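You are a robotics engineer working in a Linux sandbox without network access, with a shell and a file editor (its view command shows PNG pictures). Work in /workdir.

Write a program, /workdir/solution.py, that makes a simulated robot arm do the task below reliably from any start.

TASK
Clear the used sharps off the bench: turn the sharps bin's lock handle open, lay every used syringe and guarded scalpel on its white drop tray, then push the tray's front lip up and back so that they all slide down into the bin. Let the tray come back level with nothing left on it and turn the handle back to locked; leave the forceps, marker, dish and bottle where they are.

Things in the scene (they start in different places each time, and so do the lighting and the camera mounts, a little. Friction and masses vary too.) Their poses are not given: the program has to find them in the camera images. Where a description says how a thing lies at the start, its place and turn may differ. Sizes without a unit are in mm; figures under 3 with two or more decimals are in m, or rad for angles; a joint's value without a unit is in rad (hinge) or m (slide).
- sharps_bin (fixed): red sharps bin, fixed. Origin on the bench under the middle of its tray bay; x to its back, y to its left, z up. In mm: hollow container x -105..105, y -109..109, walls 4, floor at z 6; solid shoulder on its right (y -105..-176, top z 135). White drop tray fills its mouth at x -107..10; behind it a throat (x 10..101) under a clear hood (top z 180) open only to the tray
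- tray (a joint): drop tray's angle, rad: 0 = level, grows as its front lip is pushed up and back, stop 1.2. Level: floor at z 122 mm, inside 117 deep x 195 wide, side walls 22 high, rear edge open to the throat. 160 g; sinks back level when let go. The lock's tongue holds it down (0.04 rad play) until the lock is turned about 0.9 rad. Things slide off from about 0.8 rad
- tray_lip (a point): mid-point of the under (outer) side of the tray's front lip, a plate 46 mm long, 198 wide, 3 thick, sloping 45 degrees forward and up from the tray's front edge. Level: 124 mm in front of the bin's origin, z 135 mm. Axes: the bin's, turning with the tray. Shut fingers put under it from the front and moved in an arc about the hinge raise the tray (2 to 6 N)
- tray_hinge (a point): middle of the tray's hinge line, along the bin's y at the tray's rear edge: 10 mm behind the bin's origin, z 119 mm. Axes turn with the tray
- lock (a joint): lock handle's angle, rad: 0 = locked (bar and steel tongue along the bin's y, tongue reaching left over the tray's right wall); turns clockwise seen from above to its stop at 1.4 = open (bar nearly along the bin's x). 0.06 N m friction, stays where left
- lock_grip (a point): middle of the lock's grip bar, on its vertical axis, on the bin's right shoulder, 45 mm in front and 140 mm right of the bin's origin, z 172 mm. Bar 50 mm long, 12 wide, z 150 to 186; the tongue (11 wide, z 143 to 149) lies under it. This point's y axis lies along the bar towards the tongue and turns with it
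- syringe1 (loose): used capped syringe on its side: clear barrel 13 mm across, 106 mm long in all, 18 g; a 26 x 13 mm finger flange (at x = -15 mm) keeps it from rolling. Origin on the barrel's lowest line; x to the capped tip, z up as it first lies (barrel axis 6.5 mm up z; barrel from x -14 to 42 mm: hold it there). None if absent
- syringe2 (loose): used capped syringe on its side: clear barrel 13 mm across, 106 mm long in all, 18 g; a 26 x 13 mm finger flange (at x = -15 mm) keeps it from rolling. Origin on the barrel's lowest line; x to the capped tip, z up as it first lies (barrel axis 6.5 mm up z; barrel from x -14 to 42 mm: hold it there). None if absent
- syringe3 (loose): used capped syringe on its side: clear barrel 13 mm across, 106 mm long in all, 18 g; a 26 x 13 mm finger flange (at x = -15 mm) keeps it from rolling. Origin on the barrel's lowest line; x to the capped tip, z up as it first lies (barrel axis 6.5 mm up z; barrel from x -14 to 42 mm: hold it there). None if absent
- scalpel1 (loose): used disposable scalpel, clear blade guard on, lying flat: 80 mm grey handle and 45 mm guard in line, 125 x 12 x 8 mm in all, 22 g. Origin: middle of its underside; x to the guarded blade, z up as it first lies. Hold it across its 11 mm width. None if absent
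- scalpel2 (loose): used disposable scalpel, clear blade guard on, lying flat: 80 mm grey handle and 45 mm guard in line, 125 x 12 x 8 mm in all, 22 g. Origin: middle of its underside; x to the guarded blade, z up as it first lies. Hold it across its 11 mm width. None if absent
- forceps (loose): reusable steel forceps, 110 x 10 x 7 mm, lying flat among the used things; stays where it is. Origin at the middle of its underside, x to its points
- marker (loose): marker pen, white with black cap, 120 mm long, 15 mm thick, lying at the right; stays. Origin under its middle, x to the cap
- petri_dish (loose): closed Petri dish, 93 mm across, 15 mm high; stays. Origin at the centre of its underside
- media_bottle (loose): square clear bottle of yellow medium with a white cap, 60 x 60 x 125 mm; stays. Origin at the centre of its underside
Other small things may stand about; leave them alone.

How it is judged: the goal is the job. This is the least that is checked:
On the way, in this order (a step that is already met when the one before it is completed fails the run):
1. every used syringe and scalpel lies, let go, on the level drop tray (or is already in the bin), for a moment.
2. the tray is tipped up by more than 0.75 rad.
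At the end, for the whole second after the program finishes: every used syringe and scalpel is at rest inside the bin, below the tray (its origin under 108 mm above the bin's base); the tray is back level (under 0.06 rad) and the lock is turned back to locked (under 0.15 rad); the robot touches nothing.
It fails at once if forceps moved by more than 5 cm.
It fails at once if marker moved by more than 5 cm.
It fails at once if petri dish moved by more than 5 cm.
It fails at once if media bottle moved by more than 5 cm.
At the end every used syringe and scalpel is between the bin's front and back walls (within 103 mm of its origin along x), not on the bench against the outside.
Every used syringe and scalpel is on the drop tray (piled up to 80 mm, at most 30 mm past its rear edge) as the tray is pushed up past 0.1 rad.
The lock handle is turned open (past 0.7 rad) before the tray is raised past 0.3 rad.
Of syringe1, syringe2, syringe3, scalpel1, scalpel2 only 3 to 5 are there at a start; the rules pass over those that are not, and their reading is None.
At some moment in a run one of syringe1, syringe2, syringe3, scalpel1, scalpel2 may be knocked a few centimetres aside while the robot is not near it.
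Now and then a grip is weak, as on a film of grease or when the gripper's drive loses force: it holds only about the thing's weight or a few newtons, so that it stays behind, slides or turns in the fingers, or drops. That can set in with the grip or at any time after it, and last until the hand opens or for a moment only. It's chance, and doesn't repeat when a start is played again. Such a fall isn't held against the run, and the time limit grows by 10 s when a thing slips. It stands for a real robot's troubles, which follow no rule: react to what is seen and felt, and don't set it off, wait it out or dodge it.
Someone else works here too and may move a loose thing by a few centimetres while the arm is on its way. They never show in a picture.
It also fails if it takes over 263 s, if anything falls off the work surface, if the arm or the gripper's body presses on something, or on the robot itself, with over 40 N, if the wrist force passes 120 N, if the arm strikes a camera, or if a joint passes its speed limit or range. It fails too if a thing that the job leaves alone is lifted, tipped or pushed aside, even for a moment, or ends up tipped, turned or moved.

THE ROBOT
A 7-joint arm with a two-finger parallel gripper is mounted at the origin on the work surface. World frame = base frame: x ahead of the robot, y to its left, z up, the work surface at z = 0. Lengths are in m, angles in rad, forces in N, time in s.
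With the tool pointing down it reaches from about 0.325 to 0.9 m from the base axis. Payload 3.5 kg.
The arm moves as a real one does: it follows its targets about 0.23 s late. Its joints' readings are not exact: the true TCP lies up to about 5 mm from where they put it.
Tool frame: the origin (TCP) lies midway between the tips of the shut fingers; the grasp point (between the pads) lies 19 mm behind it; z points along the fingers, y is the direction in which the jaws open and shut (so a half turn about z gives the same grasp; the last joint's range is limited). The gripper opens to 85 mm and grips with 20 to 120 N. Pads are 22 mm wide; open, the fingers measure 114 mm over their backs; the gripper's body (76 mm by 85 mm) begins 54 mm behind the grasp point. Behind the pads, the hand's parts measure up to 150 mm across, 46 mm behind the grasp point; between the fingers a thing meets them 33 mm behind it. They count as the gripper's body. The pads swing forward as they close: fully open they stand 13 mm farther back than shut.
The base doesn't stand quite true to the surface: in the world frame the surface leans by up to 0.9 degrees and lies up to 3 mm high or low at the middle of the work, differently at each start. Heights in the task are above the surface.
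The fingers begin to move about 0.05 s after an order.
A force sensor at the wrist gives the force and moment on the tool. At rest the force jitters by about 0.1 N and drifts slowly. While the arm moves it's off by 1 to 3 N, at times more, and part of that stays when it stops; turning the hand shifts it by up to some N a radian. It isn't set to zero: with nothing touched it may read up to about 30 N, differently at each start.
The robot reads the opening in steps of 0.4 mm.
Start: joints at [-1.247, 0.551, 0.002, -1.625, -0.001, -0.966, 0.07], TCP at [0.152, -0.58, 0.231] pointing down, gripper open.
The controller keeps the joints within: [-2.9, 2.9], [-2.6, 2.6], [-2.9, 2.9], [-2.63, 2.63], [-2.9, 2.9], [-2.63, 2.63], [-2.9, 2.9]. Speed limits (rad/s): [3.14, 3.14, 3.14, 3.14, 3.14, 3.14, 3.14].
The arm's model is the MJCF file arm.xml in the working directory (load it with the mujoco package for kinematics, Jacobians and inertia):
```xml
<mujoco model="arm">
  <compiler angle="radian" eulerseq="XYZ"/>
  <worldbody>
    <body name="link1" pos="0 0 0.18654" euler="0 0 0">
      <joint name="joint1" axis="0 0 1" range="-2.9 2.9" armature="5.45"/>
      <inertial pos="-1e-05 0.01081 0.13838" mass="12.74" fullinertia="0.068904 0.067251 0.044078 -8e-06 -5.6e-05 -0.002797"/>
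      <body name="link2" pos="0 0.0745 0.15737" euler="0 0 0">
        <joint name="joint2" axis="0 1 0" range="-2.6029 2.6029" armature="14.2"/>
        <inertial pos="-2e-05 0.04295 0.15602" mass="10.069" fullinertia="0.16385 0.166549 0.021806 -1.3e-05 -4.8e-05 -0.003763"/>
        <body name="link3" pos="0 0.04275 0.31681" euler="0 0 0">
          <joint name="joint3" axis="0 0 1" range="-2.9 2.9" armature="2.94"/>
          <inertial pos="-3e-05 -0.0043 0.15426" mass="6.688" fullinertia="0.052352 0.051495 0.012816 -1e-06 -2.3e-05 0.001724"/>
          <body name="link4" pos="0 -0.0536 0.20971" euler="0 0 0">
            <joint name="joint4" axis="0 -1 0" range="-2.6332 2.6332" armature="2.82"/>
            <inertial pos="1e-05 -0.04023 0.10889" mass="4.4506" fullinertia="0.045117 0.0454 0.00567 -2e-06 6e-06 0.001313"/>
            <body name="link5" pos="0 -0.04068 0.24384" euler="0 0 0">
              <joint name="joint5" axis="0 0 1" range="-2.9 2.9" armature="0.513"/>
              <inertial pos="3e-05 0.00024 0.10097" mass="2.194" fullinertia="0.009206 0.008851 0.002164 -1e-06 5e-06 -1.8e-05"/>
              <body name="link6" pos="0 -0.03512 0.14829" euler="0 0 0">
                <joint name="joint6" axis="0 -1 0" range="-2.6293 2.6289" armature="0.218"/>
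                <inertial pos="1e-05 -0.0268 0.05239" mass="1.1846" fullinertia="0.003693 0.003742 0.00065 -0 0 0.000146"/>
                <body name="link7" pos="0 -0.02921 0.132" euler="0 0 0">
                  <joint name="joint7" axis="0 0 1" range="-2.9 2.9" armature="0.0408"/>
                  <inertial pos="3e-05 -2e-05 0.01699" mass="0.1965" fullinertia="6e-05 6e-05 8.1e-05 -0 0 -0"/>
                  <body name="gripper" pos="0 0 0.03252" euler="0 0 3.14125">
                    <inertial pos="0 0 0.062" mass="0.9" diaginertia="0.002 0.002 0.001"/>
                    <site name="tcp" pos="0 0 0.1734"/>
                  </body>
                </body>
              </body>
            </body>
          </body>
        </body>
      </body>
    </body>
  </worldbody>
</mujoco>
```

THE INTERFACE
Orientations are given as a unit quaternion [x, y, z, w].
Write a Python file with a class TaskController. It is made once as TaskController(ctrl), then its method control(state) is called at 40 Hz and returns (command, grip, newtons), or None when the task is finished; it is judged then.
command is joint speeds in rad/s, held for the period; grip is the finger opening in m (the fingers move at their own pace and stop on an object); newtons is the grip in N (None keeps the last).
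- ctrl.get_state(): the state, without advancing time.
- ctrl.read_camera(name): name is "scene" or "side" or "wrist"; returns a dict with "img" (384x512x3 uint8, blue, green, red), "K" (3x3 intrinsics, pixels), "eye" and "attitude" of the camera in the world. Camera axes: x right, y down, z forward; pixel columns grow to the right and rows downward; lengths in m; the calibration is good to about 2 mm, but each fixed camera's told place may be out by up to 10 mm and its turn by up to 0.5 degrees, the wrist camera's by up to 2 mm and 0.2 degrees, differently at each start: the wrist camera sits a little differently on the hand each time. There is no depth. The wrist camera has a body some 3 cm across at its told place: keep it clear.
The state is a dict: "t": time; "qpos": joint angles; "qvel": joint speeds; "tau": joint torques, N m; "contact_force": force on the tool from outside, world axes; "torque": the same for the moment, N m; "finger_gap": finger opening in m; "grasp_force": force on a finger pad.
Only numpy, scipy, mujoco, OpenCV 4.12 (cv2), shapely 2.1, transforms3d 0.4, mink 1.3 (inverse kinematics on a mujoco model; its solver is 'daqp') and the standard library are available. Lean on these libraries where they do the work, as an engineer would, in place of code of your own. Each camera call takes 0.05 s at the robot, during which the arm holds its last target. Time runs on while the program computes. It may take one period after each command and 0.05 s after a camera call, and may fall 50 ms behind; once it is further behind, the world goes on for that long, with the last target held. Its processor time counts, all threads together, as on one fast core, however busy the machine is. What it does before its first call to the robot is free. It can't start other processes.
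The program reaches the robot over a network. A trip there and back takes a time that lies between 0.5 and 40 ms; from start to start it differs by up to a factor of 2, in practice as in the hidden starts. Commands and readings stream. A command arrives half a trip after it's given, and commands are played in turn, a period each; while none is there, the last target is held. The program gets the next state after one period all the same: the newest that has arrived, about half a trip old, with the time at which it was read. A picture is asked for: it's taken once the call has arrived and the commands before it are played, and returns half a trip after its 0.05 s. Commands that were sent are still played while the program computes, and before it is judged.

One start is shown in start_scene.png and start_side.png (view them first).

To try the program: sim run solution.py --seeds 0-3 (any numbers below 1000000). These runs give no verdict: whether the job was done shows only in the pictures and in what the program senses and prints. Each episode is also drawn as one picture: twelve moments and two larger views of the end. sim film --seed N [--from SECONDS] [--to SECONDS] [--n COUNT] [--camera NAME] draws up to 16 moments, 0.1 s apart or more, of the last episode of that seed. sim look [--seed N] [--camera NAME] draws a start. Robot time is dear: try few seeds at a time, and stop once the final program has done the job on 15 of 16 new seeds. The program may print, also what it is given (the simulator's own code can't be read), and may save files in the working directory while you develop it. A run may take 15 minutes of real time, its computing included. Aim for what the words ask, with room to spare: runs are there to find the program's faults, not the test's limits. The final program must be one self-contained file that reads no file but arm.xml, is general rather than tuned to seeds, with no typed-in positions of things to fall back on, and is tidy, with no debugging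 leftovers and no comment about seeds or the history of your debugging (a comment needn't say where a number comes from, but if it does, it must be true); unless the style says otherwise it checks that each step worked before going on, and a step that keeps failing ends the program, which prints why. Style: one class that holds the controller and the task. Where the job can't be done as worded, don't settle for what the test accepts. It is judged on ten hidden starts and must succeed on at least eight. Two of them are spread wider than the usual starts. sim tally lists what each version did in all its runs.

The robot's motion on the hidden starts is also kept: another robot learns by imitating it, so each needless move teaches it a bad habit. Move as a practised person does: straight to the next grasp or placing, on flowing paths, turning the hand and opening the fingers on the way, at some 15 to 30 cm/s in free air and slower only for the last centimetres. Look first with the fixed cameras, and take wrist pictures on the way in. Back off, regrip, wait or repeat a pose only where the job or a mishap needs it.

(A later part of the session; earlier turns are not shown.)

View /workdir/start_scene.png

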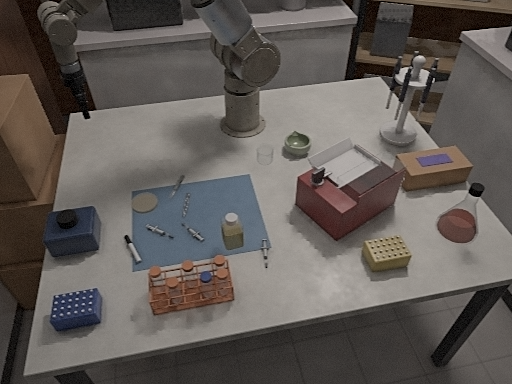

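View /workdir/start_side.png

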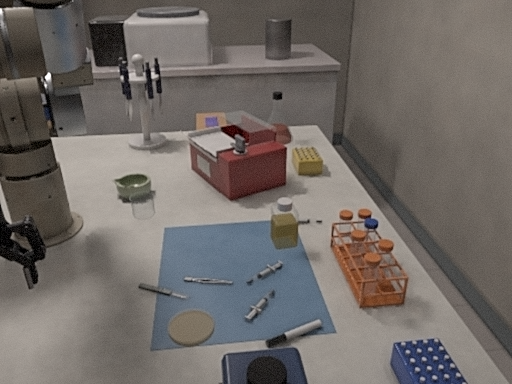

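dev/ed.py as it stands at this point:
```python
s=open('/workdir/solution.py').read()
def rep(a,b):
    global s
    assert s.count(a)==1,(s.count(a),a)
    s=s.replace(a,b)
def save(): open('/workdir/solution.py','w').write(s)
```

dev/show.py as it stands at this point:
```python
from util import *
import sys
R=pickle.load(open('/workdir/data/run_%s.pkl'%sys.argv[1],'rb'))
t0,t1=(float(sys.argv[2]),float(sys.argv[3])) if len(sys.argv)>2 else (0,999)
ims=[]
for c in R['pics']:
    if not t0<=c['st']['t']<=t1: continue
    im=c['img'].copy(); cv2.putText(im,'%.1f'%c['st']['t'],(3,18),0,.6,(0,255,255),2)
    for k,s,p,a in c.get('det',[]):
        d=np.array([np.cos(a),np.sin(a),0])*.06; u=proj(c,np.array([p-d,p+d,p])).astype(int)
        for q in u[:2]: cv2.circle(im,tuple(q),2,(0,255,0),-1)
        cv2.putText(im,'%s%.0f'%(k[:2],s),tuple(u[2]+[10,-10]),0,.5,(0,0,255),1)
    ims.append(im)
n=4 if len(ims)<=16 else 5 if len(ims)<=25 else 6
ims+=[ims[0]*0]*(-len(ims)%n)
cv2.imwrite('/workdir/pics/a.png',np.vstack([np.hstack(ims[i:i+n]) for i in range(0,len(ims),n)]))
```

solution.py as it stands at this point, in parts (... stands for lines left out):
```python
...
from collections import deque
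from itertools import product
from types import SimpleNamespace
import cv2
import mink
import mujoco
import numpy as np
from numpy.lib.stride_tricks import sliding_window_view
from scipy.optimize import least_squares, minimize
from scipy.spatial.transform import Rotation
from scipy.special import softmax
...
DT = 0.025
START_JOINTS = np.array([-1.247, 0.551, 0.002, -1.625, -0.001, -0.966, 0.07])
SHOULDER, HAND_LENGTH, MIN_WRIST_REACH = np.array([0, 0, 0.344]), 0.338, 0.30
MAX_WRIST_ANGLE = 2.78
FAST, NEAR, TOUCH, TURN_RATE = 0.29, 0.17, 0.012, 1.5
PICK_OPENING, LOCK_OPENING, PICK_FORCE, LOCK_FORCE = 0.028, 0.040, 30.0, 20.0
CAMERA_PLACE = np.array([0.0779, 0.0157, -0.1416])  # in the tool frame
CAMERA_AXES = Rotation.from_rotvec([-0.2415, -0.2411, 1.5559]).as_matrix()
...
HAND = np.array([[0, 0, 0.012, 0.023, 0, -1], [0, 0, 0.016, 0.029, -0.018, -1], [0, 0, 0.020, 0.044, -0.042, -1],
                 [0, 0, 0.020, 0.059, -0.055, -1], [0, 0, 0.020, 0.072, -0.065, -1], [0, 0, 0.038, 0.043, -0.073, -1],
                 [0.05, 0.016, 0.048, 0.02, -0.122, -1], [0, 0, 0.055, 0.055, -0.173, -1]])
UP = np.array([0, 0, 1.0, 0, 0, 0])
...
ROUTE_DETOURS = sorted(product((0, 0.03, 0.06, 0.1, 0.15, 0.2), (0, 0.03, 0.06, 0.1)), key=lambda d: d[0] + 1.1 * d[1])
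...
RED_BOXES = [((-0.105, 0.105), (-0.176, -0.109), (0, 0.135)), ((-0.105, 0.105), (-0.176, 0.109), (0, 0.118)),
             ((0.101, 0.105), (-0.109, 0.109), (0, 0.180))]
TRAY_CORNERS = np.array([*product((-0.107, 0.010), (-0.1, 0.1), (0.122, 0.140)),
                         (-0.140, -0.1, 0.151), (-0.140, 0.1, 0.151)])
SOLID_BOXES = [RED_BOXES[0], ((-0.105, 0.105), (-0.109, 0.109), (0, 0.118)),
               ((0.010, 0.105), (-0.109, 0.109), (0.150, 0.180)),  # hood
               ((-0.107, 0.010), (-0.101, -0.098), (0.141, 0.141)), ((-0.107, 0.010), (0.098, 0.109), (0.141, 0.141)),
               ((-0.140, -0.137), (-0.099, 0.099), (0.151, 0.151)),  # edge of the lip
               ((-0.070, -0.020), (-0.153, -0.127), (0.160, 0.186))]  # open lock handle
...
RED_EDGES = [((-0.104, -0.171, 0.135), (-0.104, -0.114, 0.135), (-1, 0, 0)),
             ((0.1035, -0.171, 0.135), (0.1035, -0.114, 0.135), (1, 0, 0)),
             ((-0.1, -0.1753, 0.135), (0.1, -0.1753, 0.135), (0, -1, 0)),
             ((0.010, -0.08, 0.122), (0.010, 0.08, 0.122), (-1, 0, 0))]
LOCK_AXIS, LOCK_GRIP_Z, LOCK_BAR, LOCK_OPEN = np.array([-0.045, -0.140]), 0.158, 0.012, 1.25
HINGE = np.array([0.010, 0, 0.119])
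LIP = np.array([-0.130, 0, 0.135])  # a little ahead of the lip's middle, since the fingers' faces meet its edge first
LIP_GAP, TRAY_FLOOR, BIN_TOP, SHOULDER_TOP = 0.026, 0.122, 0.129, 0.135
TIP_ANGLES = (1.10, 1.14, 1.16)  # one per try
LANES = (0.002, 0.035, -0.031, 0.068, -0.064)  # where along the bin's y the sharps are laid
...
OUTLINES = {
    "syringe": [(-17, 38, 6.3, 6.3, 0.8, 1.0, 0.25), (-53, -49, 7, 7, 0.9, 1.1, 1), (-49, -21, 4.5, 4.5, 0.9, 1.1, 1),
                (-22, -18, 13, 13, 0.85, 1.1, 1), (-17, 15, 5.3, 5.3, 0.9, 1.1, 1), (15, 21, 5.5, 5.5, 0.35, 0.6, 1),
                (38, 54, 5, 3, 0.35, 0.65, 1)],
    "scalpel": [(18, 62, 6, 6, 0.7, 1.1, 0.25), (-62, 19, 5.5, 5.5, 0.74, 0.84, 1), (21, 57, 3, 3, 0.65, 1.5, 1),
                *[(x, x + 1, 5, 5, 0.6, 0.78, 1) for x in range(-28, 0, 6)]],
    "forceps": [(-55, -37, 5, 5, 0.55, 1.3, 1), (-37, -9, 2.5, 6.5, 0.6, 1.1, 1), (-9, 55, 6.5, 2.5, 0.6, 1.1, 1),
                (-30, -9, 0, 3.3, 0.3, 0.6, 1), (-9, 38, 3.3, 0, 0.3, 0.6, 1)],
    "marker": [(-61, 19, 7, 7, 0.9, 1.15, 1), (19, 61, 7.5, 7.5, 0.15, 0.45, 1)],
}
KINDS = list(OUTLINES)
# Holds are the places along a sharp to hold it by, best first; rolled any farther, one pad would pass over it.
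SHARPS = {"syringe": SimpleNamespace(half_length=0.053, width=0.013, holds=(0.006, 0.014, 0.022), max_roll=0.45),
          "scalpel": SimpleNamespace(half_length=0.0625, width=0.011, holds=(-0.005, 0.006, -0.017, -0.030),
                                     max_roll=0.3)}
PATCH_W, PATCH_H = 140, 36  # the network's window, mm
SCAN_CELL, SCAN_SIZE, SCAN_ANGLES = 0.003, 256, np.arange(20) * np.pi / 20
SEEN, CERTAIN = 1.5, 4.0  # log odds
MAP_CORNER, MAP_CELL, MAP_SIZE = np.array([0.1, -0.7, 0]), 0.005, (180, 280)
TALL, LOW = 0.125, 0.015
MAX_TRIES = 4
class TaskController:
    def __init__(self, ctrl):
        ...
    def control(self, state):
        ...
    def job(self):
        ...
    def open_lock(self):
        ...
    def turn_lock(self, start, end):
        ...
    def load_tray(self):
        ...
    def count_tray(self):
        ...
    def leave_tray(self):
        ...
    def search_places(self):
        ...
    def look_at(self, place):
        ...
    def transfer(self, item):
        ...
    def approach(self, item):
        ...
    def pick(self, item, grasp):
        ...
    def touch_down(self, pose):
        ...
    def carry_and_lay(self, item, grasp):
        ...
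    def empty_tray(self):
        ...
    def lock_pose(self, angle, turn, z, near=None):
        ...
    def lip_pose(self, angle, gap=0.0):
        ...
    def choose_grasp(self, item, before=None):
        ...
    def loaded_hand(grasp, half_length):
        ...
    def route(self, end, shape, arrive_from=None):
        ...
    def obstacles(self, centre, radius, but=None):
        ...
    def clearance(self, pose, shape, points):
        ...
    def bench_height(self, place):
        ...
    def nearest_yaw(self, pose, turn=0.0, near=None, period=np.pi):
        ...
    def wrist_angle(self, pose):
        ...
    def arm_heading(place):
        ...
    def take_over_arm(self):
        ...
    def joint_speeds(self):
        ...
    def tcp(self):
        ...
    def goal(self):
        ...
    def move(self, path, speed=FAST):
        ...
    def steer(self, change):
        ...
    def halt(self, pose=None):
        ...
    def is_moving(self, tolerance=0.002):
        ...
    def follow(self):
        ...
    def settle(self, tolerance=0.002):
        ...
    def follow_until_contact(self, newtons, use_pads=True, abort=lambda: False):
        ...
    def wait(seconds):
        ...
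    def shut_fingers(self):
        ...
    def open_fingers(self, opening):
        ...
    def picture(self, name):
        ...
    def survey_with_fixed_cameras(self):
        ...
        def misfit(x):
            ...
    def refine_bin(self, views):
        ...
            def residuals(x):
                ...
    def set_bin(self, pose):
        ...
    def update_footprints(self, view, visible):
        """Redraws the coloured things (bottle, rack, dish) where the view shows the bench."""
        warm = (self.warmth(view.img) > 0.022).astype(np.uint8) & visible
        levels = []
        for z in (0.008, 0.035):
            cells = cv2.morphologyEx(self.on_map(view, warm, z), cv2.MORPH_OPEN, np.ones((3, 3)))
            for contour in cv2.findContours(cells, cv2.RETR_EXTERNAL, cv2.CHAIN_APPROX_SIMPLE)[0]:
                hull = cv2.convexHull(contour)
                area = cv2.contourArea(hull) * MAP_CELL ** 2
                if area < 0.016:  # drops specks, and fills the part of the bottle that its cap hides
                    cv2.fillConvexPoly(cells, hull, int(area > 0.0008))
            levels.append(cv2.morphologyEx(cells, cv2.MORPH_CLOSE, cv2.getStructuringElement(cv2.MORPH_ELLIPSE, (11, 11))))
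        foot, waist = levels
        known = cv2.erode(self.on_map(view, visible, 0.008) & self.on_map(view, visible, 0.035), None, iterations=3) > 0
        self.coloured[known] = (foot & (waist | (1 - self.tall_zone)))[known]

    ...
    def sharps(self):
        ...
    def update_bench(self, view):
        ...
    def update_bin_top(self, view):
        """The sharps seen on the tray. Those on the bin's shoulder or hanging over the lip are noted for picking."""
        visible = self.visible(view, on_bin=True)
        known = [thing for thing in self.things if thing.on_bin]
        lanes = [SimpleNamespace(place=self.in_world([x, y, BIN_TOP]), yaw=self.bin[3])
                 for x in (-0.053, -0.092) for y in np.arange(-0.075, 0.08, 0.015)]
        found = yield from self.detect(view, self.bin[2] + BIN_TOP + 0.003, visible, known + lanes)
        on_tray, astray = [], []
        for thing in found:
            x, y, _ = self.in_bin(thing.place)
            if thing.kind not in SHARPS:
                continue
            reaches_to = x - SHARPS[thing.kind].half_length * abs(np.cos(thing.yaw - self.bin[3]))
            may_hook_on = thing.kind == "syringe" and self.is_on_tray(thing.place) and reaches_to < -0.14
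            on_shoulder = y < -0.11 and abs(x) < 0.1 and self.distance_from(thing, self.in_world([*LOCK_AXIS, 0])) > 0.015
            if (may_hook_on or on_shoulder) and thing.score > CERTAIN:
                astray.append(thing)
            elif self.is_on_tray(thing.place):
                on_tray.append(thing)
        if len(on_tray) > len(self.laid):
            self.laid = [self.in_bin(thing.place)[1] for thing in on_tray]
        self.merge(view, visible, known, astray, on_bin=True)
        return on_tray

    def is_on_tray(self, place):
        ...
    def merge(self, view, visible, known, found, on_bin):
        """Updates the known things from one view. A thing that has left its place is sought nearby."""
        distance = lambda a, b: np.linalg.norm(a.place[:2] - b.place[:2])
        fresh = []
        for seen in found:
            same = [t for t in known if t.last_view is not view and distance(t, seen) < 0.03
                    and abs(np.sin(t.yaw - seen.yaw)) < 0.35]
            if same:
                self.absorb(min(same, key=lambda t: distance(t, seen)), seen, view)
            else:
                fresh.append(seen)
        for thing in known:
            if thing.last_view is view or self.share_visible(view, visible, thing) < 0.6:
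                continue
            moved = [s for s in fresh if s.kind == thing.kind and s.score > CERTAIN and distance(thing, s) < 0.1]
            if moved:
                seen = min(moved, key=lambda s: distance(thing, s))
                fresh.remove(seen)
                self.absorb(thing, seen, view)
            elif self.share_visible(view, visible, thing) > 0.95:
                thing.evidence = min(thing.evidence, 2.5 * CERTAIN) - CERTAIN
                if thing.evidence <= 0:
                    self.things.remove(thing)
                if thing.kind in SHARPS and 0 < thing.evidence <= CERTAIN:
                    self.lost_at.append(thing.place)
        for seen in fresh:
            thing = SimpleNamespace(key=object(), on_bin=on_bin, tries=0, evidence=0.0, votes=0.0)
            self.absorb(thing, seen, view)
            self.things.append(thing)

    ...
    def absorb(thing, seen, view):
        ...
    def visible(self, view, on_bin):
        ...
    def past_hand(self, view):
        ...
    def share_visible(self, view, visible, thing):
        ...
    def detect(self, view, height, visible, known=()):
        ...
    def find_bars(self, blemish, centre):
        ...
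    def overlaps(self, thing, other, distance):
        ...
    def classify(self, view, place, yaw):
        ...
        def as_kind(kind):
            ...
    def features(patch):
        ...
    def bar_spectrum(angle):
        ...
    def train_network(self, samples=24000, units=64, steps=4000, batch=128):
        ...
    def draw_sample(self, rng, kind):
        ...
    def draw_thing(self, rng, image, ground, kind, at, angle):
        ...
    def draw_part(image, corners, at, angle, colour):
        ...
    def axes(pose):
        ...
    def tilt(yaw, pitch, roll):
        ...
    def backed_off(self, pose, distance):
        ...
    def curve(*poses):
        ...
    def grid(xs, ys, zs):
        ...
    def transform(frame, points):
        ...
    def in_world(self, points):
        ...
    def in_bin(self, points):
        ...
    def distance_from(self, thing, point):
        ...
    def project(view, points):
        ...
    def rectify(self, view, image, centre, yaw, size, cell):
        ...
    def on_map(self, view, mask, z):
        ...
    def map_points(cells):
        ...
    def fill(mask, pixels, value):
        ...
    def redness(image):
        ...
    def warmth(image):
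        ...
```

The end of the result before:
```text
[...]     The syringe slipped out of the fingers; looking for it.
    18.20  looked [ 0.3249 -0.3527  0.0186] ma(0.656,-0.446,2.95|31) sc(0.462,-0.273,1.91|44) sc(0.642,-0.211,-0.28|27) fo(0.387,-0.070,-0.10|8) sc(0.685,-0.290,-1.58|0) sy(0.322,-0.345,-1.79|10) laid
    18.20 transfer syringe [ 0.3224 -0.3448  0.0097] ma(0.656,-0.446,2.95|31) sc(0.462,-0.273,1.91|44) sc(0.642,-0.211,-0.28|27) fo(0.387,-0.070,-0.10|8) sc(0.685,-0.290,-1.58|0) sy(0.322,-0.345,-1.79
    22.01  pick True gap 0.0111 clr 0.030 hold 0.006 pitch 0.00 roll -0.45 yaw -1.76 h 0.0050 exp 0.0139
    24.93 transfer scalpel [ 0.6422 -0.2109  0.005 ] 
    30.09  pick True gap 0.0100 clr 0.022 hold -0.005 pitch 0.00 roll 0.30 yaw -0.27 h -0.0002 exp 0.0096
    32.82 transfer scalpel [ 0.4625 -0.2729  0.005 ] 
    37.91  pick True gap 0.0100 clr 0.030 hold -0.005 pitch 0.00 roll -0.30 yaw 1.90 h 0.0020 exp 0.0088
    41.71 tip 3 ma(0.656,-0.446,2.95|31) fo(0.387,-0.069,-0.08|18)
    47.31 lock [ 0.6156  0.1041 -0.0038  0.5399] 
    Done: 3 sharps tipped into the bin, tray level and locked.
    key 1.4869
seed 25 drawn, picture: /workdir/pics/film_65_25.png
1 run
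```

```bash
cd /workdir; sed -i 's/max_roll=0.45/max_roll=0.4/' solution.py; awk 'length>120{print FILENAME":"NR": "$0}' solution.py; python - <<'E'
import ast,re
src=open('solution.py').read(); t=ast.parse(src)
names=[n.id for a in t.body if isinstance(a,ast.Assign) for n in ast.walk(a) if isinstance(n,ast.Name) and isinstance(n.ctx,ast.Store)]
names+=[f.name for f in ast.walk(t) if isinstance(f,ast.FunctionDef)]
names+=[(a.asname or a.name) for i in t.body if isinstance(i,(ast.Import,ast.ImportFrom)) for a in i.names]
print([n for n in names if len(re.findall(r'\b'+n+r'\b',src))<2])
for f in ast.walk(t):
    if isinstance(f,ast.FunctionDef):
        used={n.id for n in ast.walk(f) if isinstance(n,ast.Name) and isinstance(n.ctx,ast.Load)}
        st={n.id for n in ast.walk(f) if isinstance(n,ast.Name) and isinstance(n.ctx,ast.Store)}|{a.arg for a in f.args.args}
        if st-used-{'_'}: print(f.name,st-used-{'_'})
E
grep -n "key=object\|print(" solution.py
```

```text
solution.py:511:         x, y, z = local[(np.abs(local[:, :2]) < 0.13).all(axis=1) & (local[:, 2] < shape[:, 4].max() + 0.03)].T[:, :, None]
solution.py:687:         maps = [(self.redness(view.img), cv2.GaussianBlur(view.img[..., 2] - view.img[..., 1].astype(np.float32), (5, 5), 0.8),
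solution.py:695:                 red, level, clear = (cv2.remap(image, lines.astype(np.float32), None, cv2.INTER_LINEAR) for image in images)
solution.py:700:                 ends = [self.project(view, self.transform(pose, rim + s * np.cross(outward, [0, 0, 1]))) for s in (0, 1e-3)]
solution.py:709:             fit = least_squares(residuals, pose, loss="soft_l1", f_scale=0.5, x_scale=[1e-3, 1e-3, 1e-3, 0.01], max_nfev=6)
solution.py:737:             levels.append(cv2.morphologyEx(cells, cv2.MORPH_CLOSE, cv2.getStructuringElement(cv2.MORPH_ELLIPSE, (11, 11))))
solution.py:773:             on_shoulder = y < -0.11 and abs(x) < 0.1 and self.distance_from(thing, self.in_world([*LOCK_AXIS, 0])) > 0.015
solution.py:841:                            (-0.02, half + 0.002, -0.05), (0.012, 0.08, -0.085), (-0.02, 0.08, -0.1), (-0.02, 0.01, -0.09)])
solution.py:858:         blemish = np.maximum.reduce(cv2.split(cv2.absdiff(top, ground))) / (cv2.cvtColor(ground, cv2.COLOR_BGR2GRAY) + np.float32(20))
solution.py:907:             patch = self.rectify(view, view.img, place, yaw + turn, (PATCH_W + 4 * slide_x, PATCH_H + 4 * slide_y), 0.001)
solution.py:936:         across, along = (cv2.transform(cv2.Sobel(image, -1, *order, scale=1 / 8) ** 2, mean) for order in ((1, 0), (0, 1)))
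solution.py:1003:             colour = {"edge": other, "shadow": ground * uniform(0.65, 1.2), "object": uniform(20, 170) * uniform(0.6, 1.2, 3)}
solution.py:1036:                 self.draw_part(image, corners, at + shift, angle, opacity * grey * shade * tint + (1 - opacity) * ground)
solution.py:1099:         return cv2.warpPerspective(image, homography, size, flags=cv2.INTER_LINEAR | cv2.WARP_INVERSE_MAP, borderMode=border)
['__init__']
120:            print(f"Stopped at {state['t']:.1f} s: {reason}")
138:        print(f"Done: {count} sharps tipped into the bin, tray level and locked.")
203:                print("A sharp seen earlier can't be found; going on with those on the tray.")
258:        print(f"The {item.kind} slipped out of the fingers; looking for it.")
323:        print(f"Missed the {item.kind}; looking again.")
399:            print("Something hasn't gone into the bin.")
813:            thing = SimpleNamespace(key=object(), on_bin=on_bin, tries=0, evidence=0.0, votes=0.0)
920:            return SimpleNamespace(key=object(), kind=KINDS[kind], score=scores[kind], scores=scores, place=middle,
```

```bash
cd /workdir/dev; cat > e3.py <<'E'
from ed import *
rep('''        x, y, z = local[(np.abs(local[:, :2]) < 0.13).all(axis=1) & (local[:, 2] < shape[:, 4].max() + 0.03)].T[:, :, None]
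''','''        near = (np.abs(local[:, :2]) < 0.13).all(axis=1) & (local[:, 2] < shape[:, 4].max() + 0.03)
        x, y, z = local[near].T[:, :, None]
''')
rep('''        maps = [(self.redness(view.img), cv2.GaussianBlur(view.img[..., 2] - view.img[..., 1].astype(np.float32), (5, 5), 0.8),
                 self.past_hand(view)) for view in views]
''','''        red_over_green = lambda image: cv2.GaussianBlur(image[..., 2] - image[..., 1].astype(np.float32), (5, 5), 0.8)
        maps = [(self.redness(view.img), red_over_green(view.img), self.past_hand(view)) for view in views]
        sideways = 0.001 * np.cross(outward, [0, 0, 1])
''')
rep('(cv2.remap(image, lines.astype(np.float32), None, cv2.INTER_LINEAR) for image in images)','(cv2.remap(image, np.float32(lines), None, cv2.INTER_LINEAR) for image in images)')
rep('[self.project(view, self.transform(pose, rim + s * np.cross(outward, [0, 0, 1]))) for s in (0, 1e-3)]','[self.project(view, self.transform(pose, points)) for points in (rim, rim + sideways)]')
rep('''f_scale=0.5, x_scale=[1e-3, 1e-3, 1e-3, 0.01], max_nfev=6)''','''f_scale=0.5, x_scale=[1e-3, 1e-3, 1e-3, 0.01],
                                max_nfev=6)''')
rep('''        levels = []
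''','''        levels, disc = [], cv2.getStructuringElement(cv2.MORPH_ELLIPSE, (11, 11))
''')
rep('cv2.MORPH_CLOSE, cv2.getStructuringElement(cv2.MORPH_ELLIPSE, (11, 11))))','cv2.MORPH_CLOSE, disc))')
rep('''        on_tray, astray = [], []
        for thing in found:
            x, y, _ = self.in_bin(thing.place)
            if thing.kind not in SHARPS:
                continue
''','''        on_tray, astray, handle = [], [], self.in_world([*LOCK_AXIS, 0])
        for thing in found:
            if thing.kind not in SHARPS:
                continue
            x, y, _ = self.in_bin(thing.place)
''')
rep('self.distance_from(thing, self.in_world([*LOCK_AXIS, 0]))','self.distance_from(thing, handle)')
rep('''(0.012, 0.08, -0.085), (-0.02, 0.08, -0.1), (-0.02, 0.01, -0.09)])''','''(0.012, 0.08, -0.085), (-0.02, 0.08, -0.1),
                           (-0.02, 0.01, -0.09)])''')
rep('''        blemish = np.maximum.reduce(cv2.split(cv2.absdiff(top, ground))) / (cv2.cvtColor(ground, cv2.COLOR_BGR2GRAY) + np.float32(20))
''','''        brightness = cv2.cvtColor(ground, cv2.COLOR_BGR2GRAY) + np.float32(20)
        blemish = np.maximum.reduce(cv2.split(cv2.absdiff(top, ground))) / brightness
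''')
rep('''        odds = []
''','''        size, odds = (PATCH_W + 4 * slide_x, PATCH_H + 4 * slide_y), []
''')
rep('yaw + turn, (PATCH_W + 4 * slide_x, PATCH_H + 4 * slide_y), 0.001)','yaw + turn, size, 0.001)')
rep('''scale=1 / 8) ** 2, mean) for order in ((1, 0), (0, 1)))''','''scale=1 / 8) ** 2, mean)
                         for order in ((1, 0), (0, 1)))''')
rep('''uniform(0.65, 1.2), "object"''','''uniform(0.65, 1.2),
                      "object"''')
rep('''                self.draw_part(image, corners, at + shift, angle, opacity * grey * shade * tint + (1 - opacity) * ground)
''','''                colour = opacity * grey * shade * tint + (1 - opacity) * ground
                self.draw_part(image, corners, at + shift, angle, colour)
''')
rep('''cv2.WARP_INVERSE_MAP, borderMode=border)''','''cv2.WARP_INVERSE_MAP,
                                   borderMode=border)''')
rep('''        for seen in fresh:
            thing = Simple''','''        for seen in fresh:  # the key keeps two things from ever comparing equal
            thing = Simple''')
save()
E
python e3.py; cd ..; awk 'length>120' solution.py; python dev/replay.py | head -4; md5sum solution.py; sim run solution.py --seeds 200-207
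```

```text
1.4548.pkl True [0.5344 0.1878 0.0003 0.4834] 0.015 [ 9. 16. 14. 19. 18. 19.  5. 16. 21.] sy39 ma15 sy33 sy38 fo34 sc36 fo4 fo0
1.4568.pkl True [ 0.5666  0.2221 -0.0087  0.4079] 0.013 [ 9. 15.  9. 17. 18. 17. 10.] ma35 sy45 fo26 sc32 sy28
1.4642.pkl True [ 0.5131  0.1818 -0.0013  0.4612] 0.013 [ 9. 15. 13.  9. 19. 17.  9. 14. 13.] ma22 sy48 sy29 sc27 fo41 sc37 sy29 fo1
     scalpel [ 0.6644 -0.2257  0.005 ] clr 0.016 -0.005 -0.2 0 -0.59 0.002
f322827eb79055ebf0a66d8166f8c6e2  solution.py
seed 200: ran (39.32 s)
  peaks (forces smoothed over 0.04 s; joint_speed as a share of its limit): {'wrist_N': 22.04, 'joint_speed': 0.58}
  printed:
    Done: 3 sharps tipped into the bin, tray level and locked.
seed 201: ran (39.8 s)
  peaks (forces smoothed over 0.04 s; joint_speed as a share of its limit): {'wrist_N': 27.42, 'joint_speed': 0.62}; upsets: ['scalpel1 knocked at 10.1 s']
  printed:
    Done: 3 sharps tipped into the bin, tray level and locked.
seed 202: ran (73.76 s)
  peaks (forces smoothed over 0.04 s; joint_speed as a share of its limit): {'wrist_N': 46.45, 'joint_speed': 0.7}; upsets: ['syringe1 knocked at 31.5 s']
  printed:
    Missed the scalpel; looking again.
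    Done: 5 sharps tipped into the bin, tray level and locked.
seed 203: ran (37.88 s)
  peaks (forces smoothed over 0.04 s; joint_speed as a share of its limit): {'wrist_N': 15.48, 'joint_speed': 0.55}; upsets: ['syringe2 was moved 23 mm at 9.1 s', 'scalpel1 knocked at 13.7 s']
  printed:
    Done: 3 sharps tipped into the bin, tray level and locked.
seed 204: ran (49.92 s)
  peaks (forces smoothed over 0.04 s; joint_speed as a share of its limit): {'wrist_N': 21.22, 'joint_speed': 0.54}; upsets: ['syringe1 knocked at 23.1 s']
  printed:
    Done: 4 sharps tipped into the bin, tray level and locked.
seed 205: ran (41.57 s)
  peaks (forces smoothed over 0.04 s; joint_speed as a share of its limit): {'wrist_N': 23.82, 'joint_speed': 0.61}; upsets: ['syringe1 was moved 21 mm at 4.5 s', 'syringe1 knocked at 14.4 s']
  printed:
    Done: 3 sharps tipped into the bin, tray level and locked.
seed 206: ran (52.95 s)
  peaks (forces smoothed over 0.04 s; joint_speed as a share of its limit): {'wrist_N': 24.3, 'joint_speed': 0.52}; upsets: ['syringe1 was moved 22 mm at 9.9 s']
  printed:
    Done: 4 sharps tipped into the bin, tray level and locked.
seed 207: ran (40.23 s)
  peaks (forces smoothed over 0.04 s; joint_speed as a share of its limit): {'wrist_N': 19.5, 'joint_speed': 0.57}; upsets: ['syringe1 was moved 16 mm at 4.1 s']
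  printed:
    Done: 3 sharps tipped into the bin, tray level and locked.
seed 200 drawn, picture: /workdir/pics/film_73_200.png
seed 201 drawn, picture: /workdir/pics/film_73_201.png
seed 202 drawn, picture: /workdir/pics/film_73_202.png
seed 203 drawn, picture: /workdir/pics/film_73_203.png
seed 204 drawn, picture: /workdir/pics/film_73_204.png
seed 205 drawn, picture: /workdir/pics/film_73_205.png
seed 206 drawn, picture: /workdir/pics/film_73_206.png
seed 207 drawn, picture: /workdir/pics/film_73_207.png
8 run
```

View /workdir/pics/film_73_202.png

```bash
cd /workdir; cat > dev/ends.py <<'E'
import cv2,sys,numpy as np
ims=[]
for f in sys.argv[1:]:
    im=cv2.imread(f); a=cv2.resize(im[:225,:300],(600,450)); b=cv2.resize(im[450:675,900:],(600,450)); r=np.hstack([a,b,im[675:,600:]])
    cv2.putText(r,f.split('_')[-1][:-4],(200,40),0,1.2,(0,255,0),2); ims.append(r)
cv2.imwrite('/workdir/pics/a.png',np.vstack(ims))
E
python dev/ends.py pics/film_73_20[0-3].png; cp pics/a.png pics/b.png; python dev/ends.py pics/film_73_20[4-7].png
```

View /workdir/pics/b.png

View /workdir/pics/a.png

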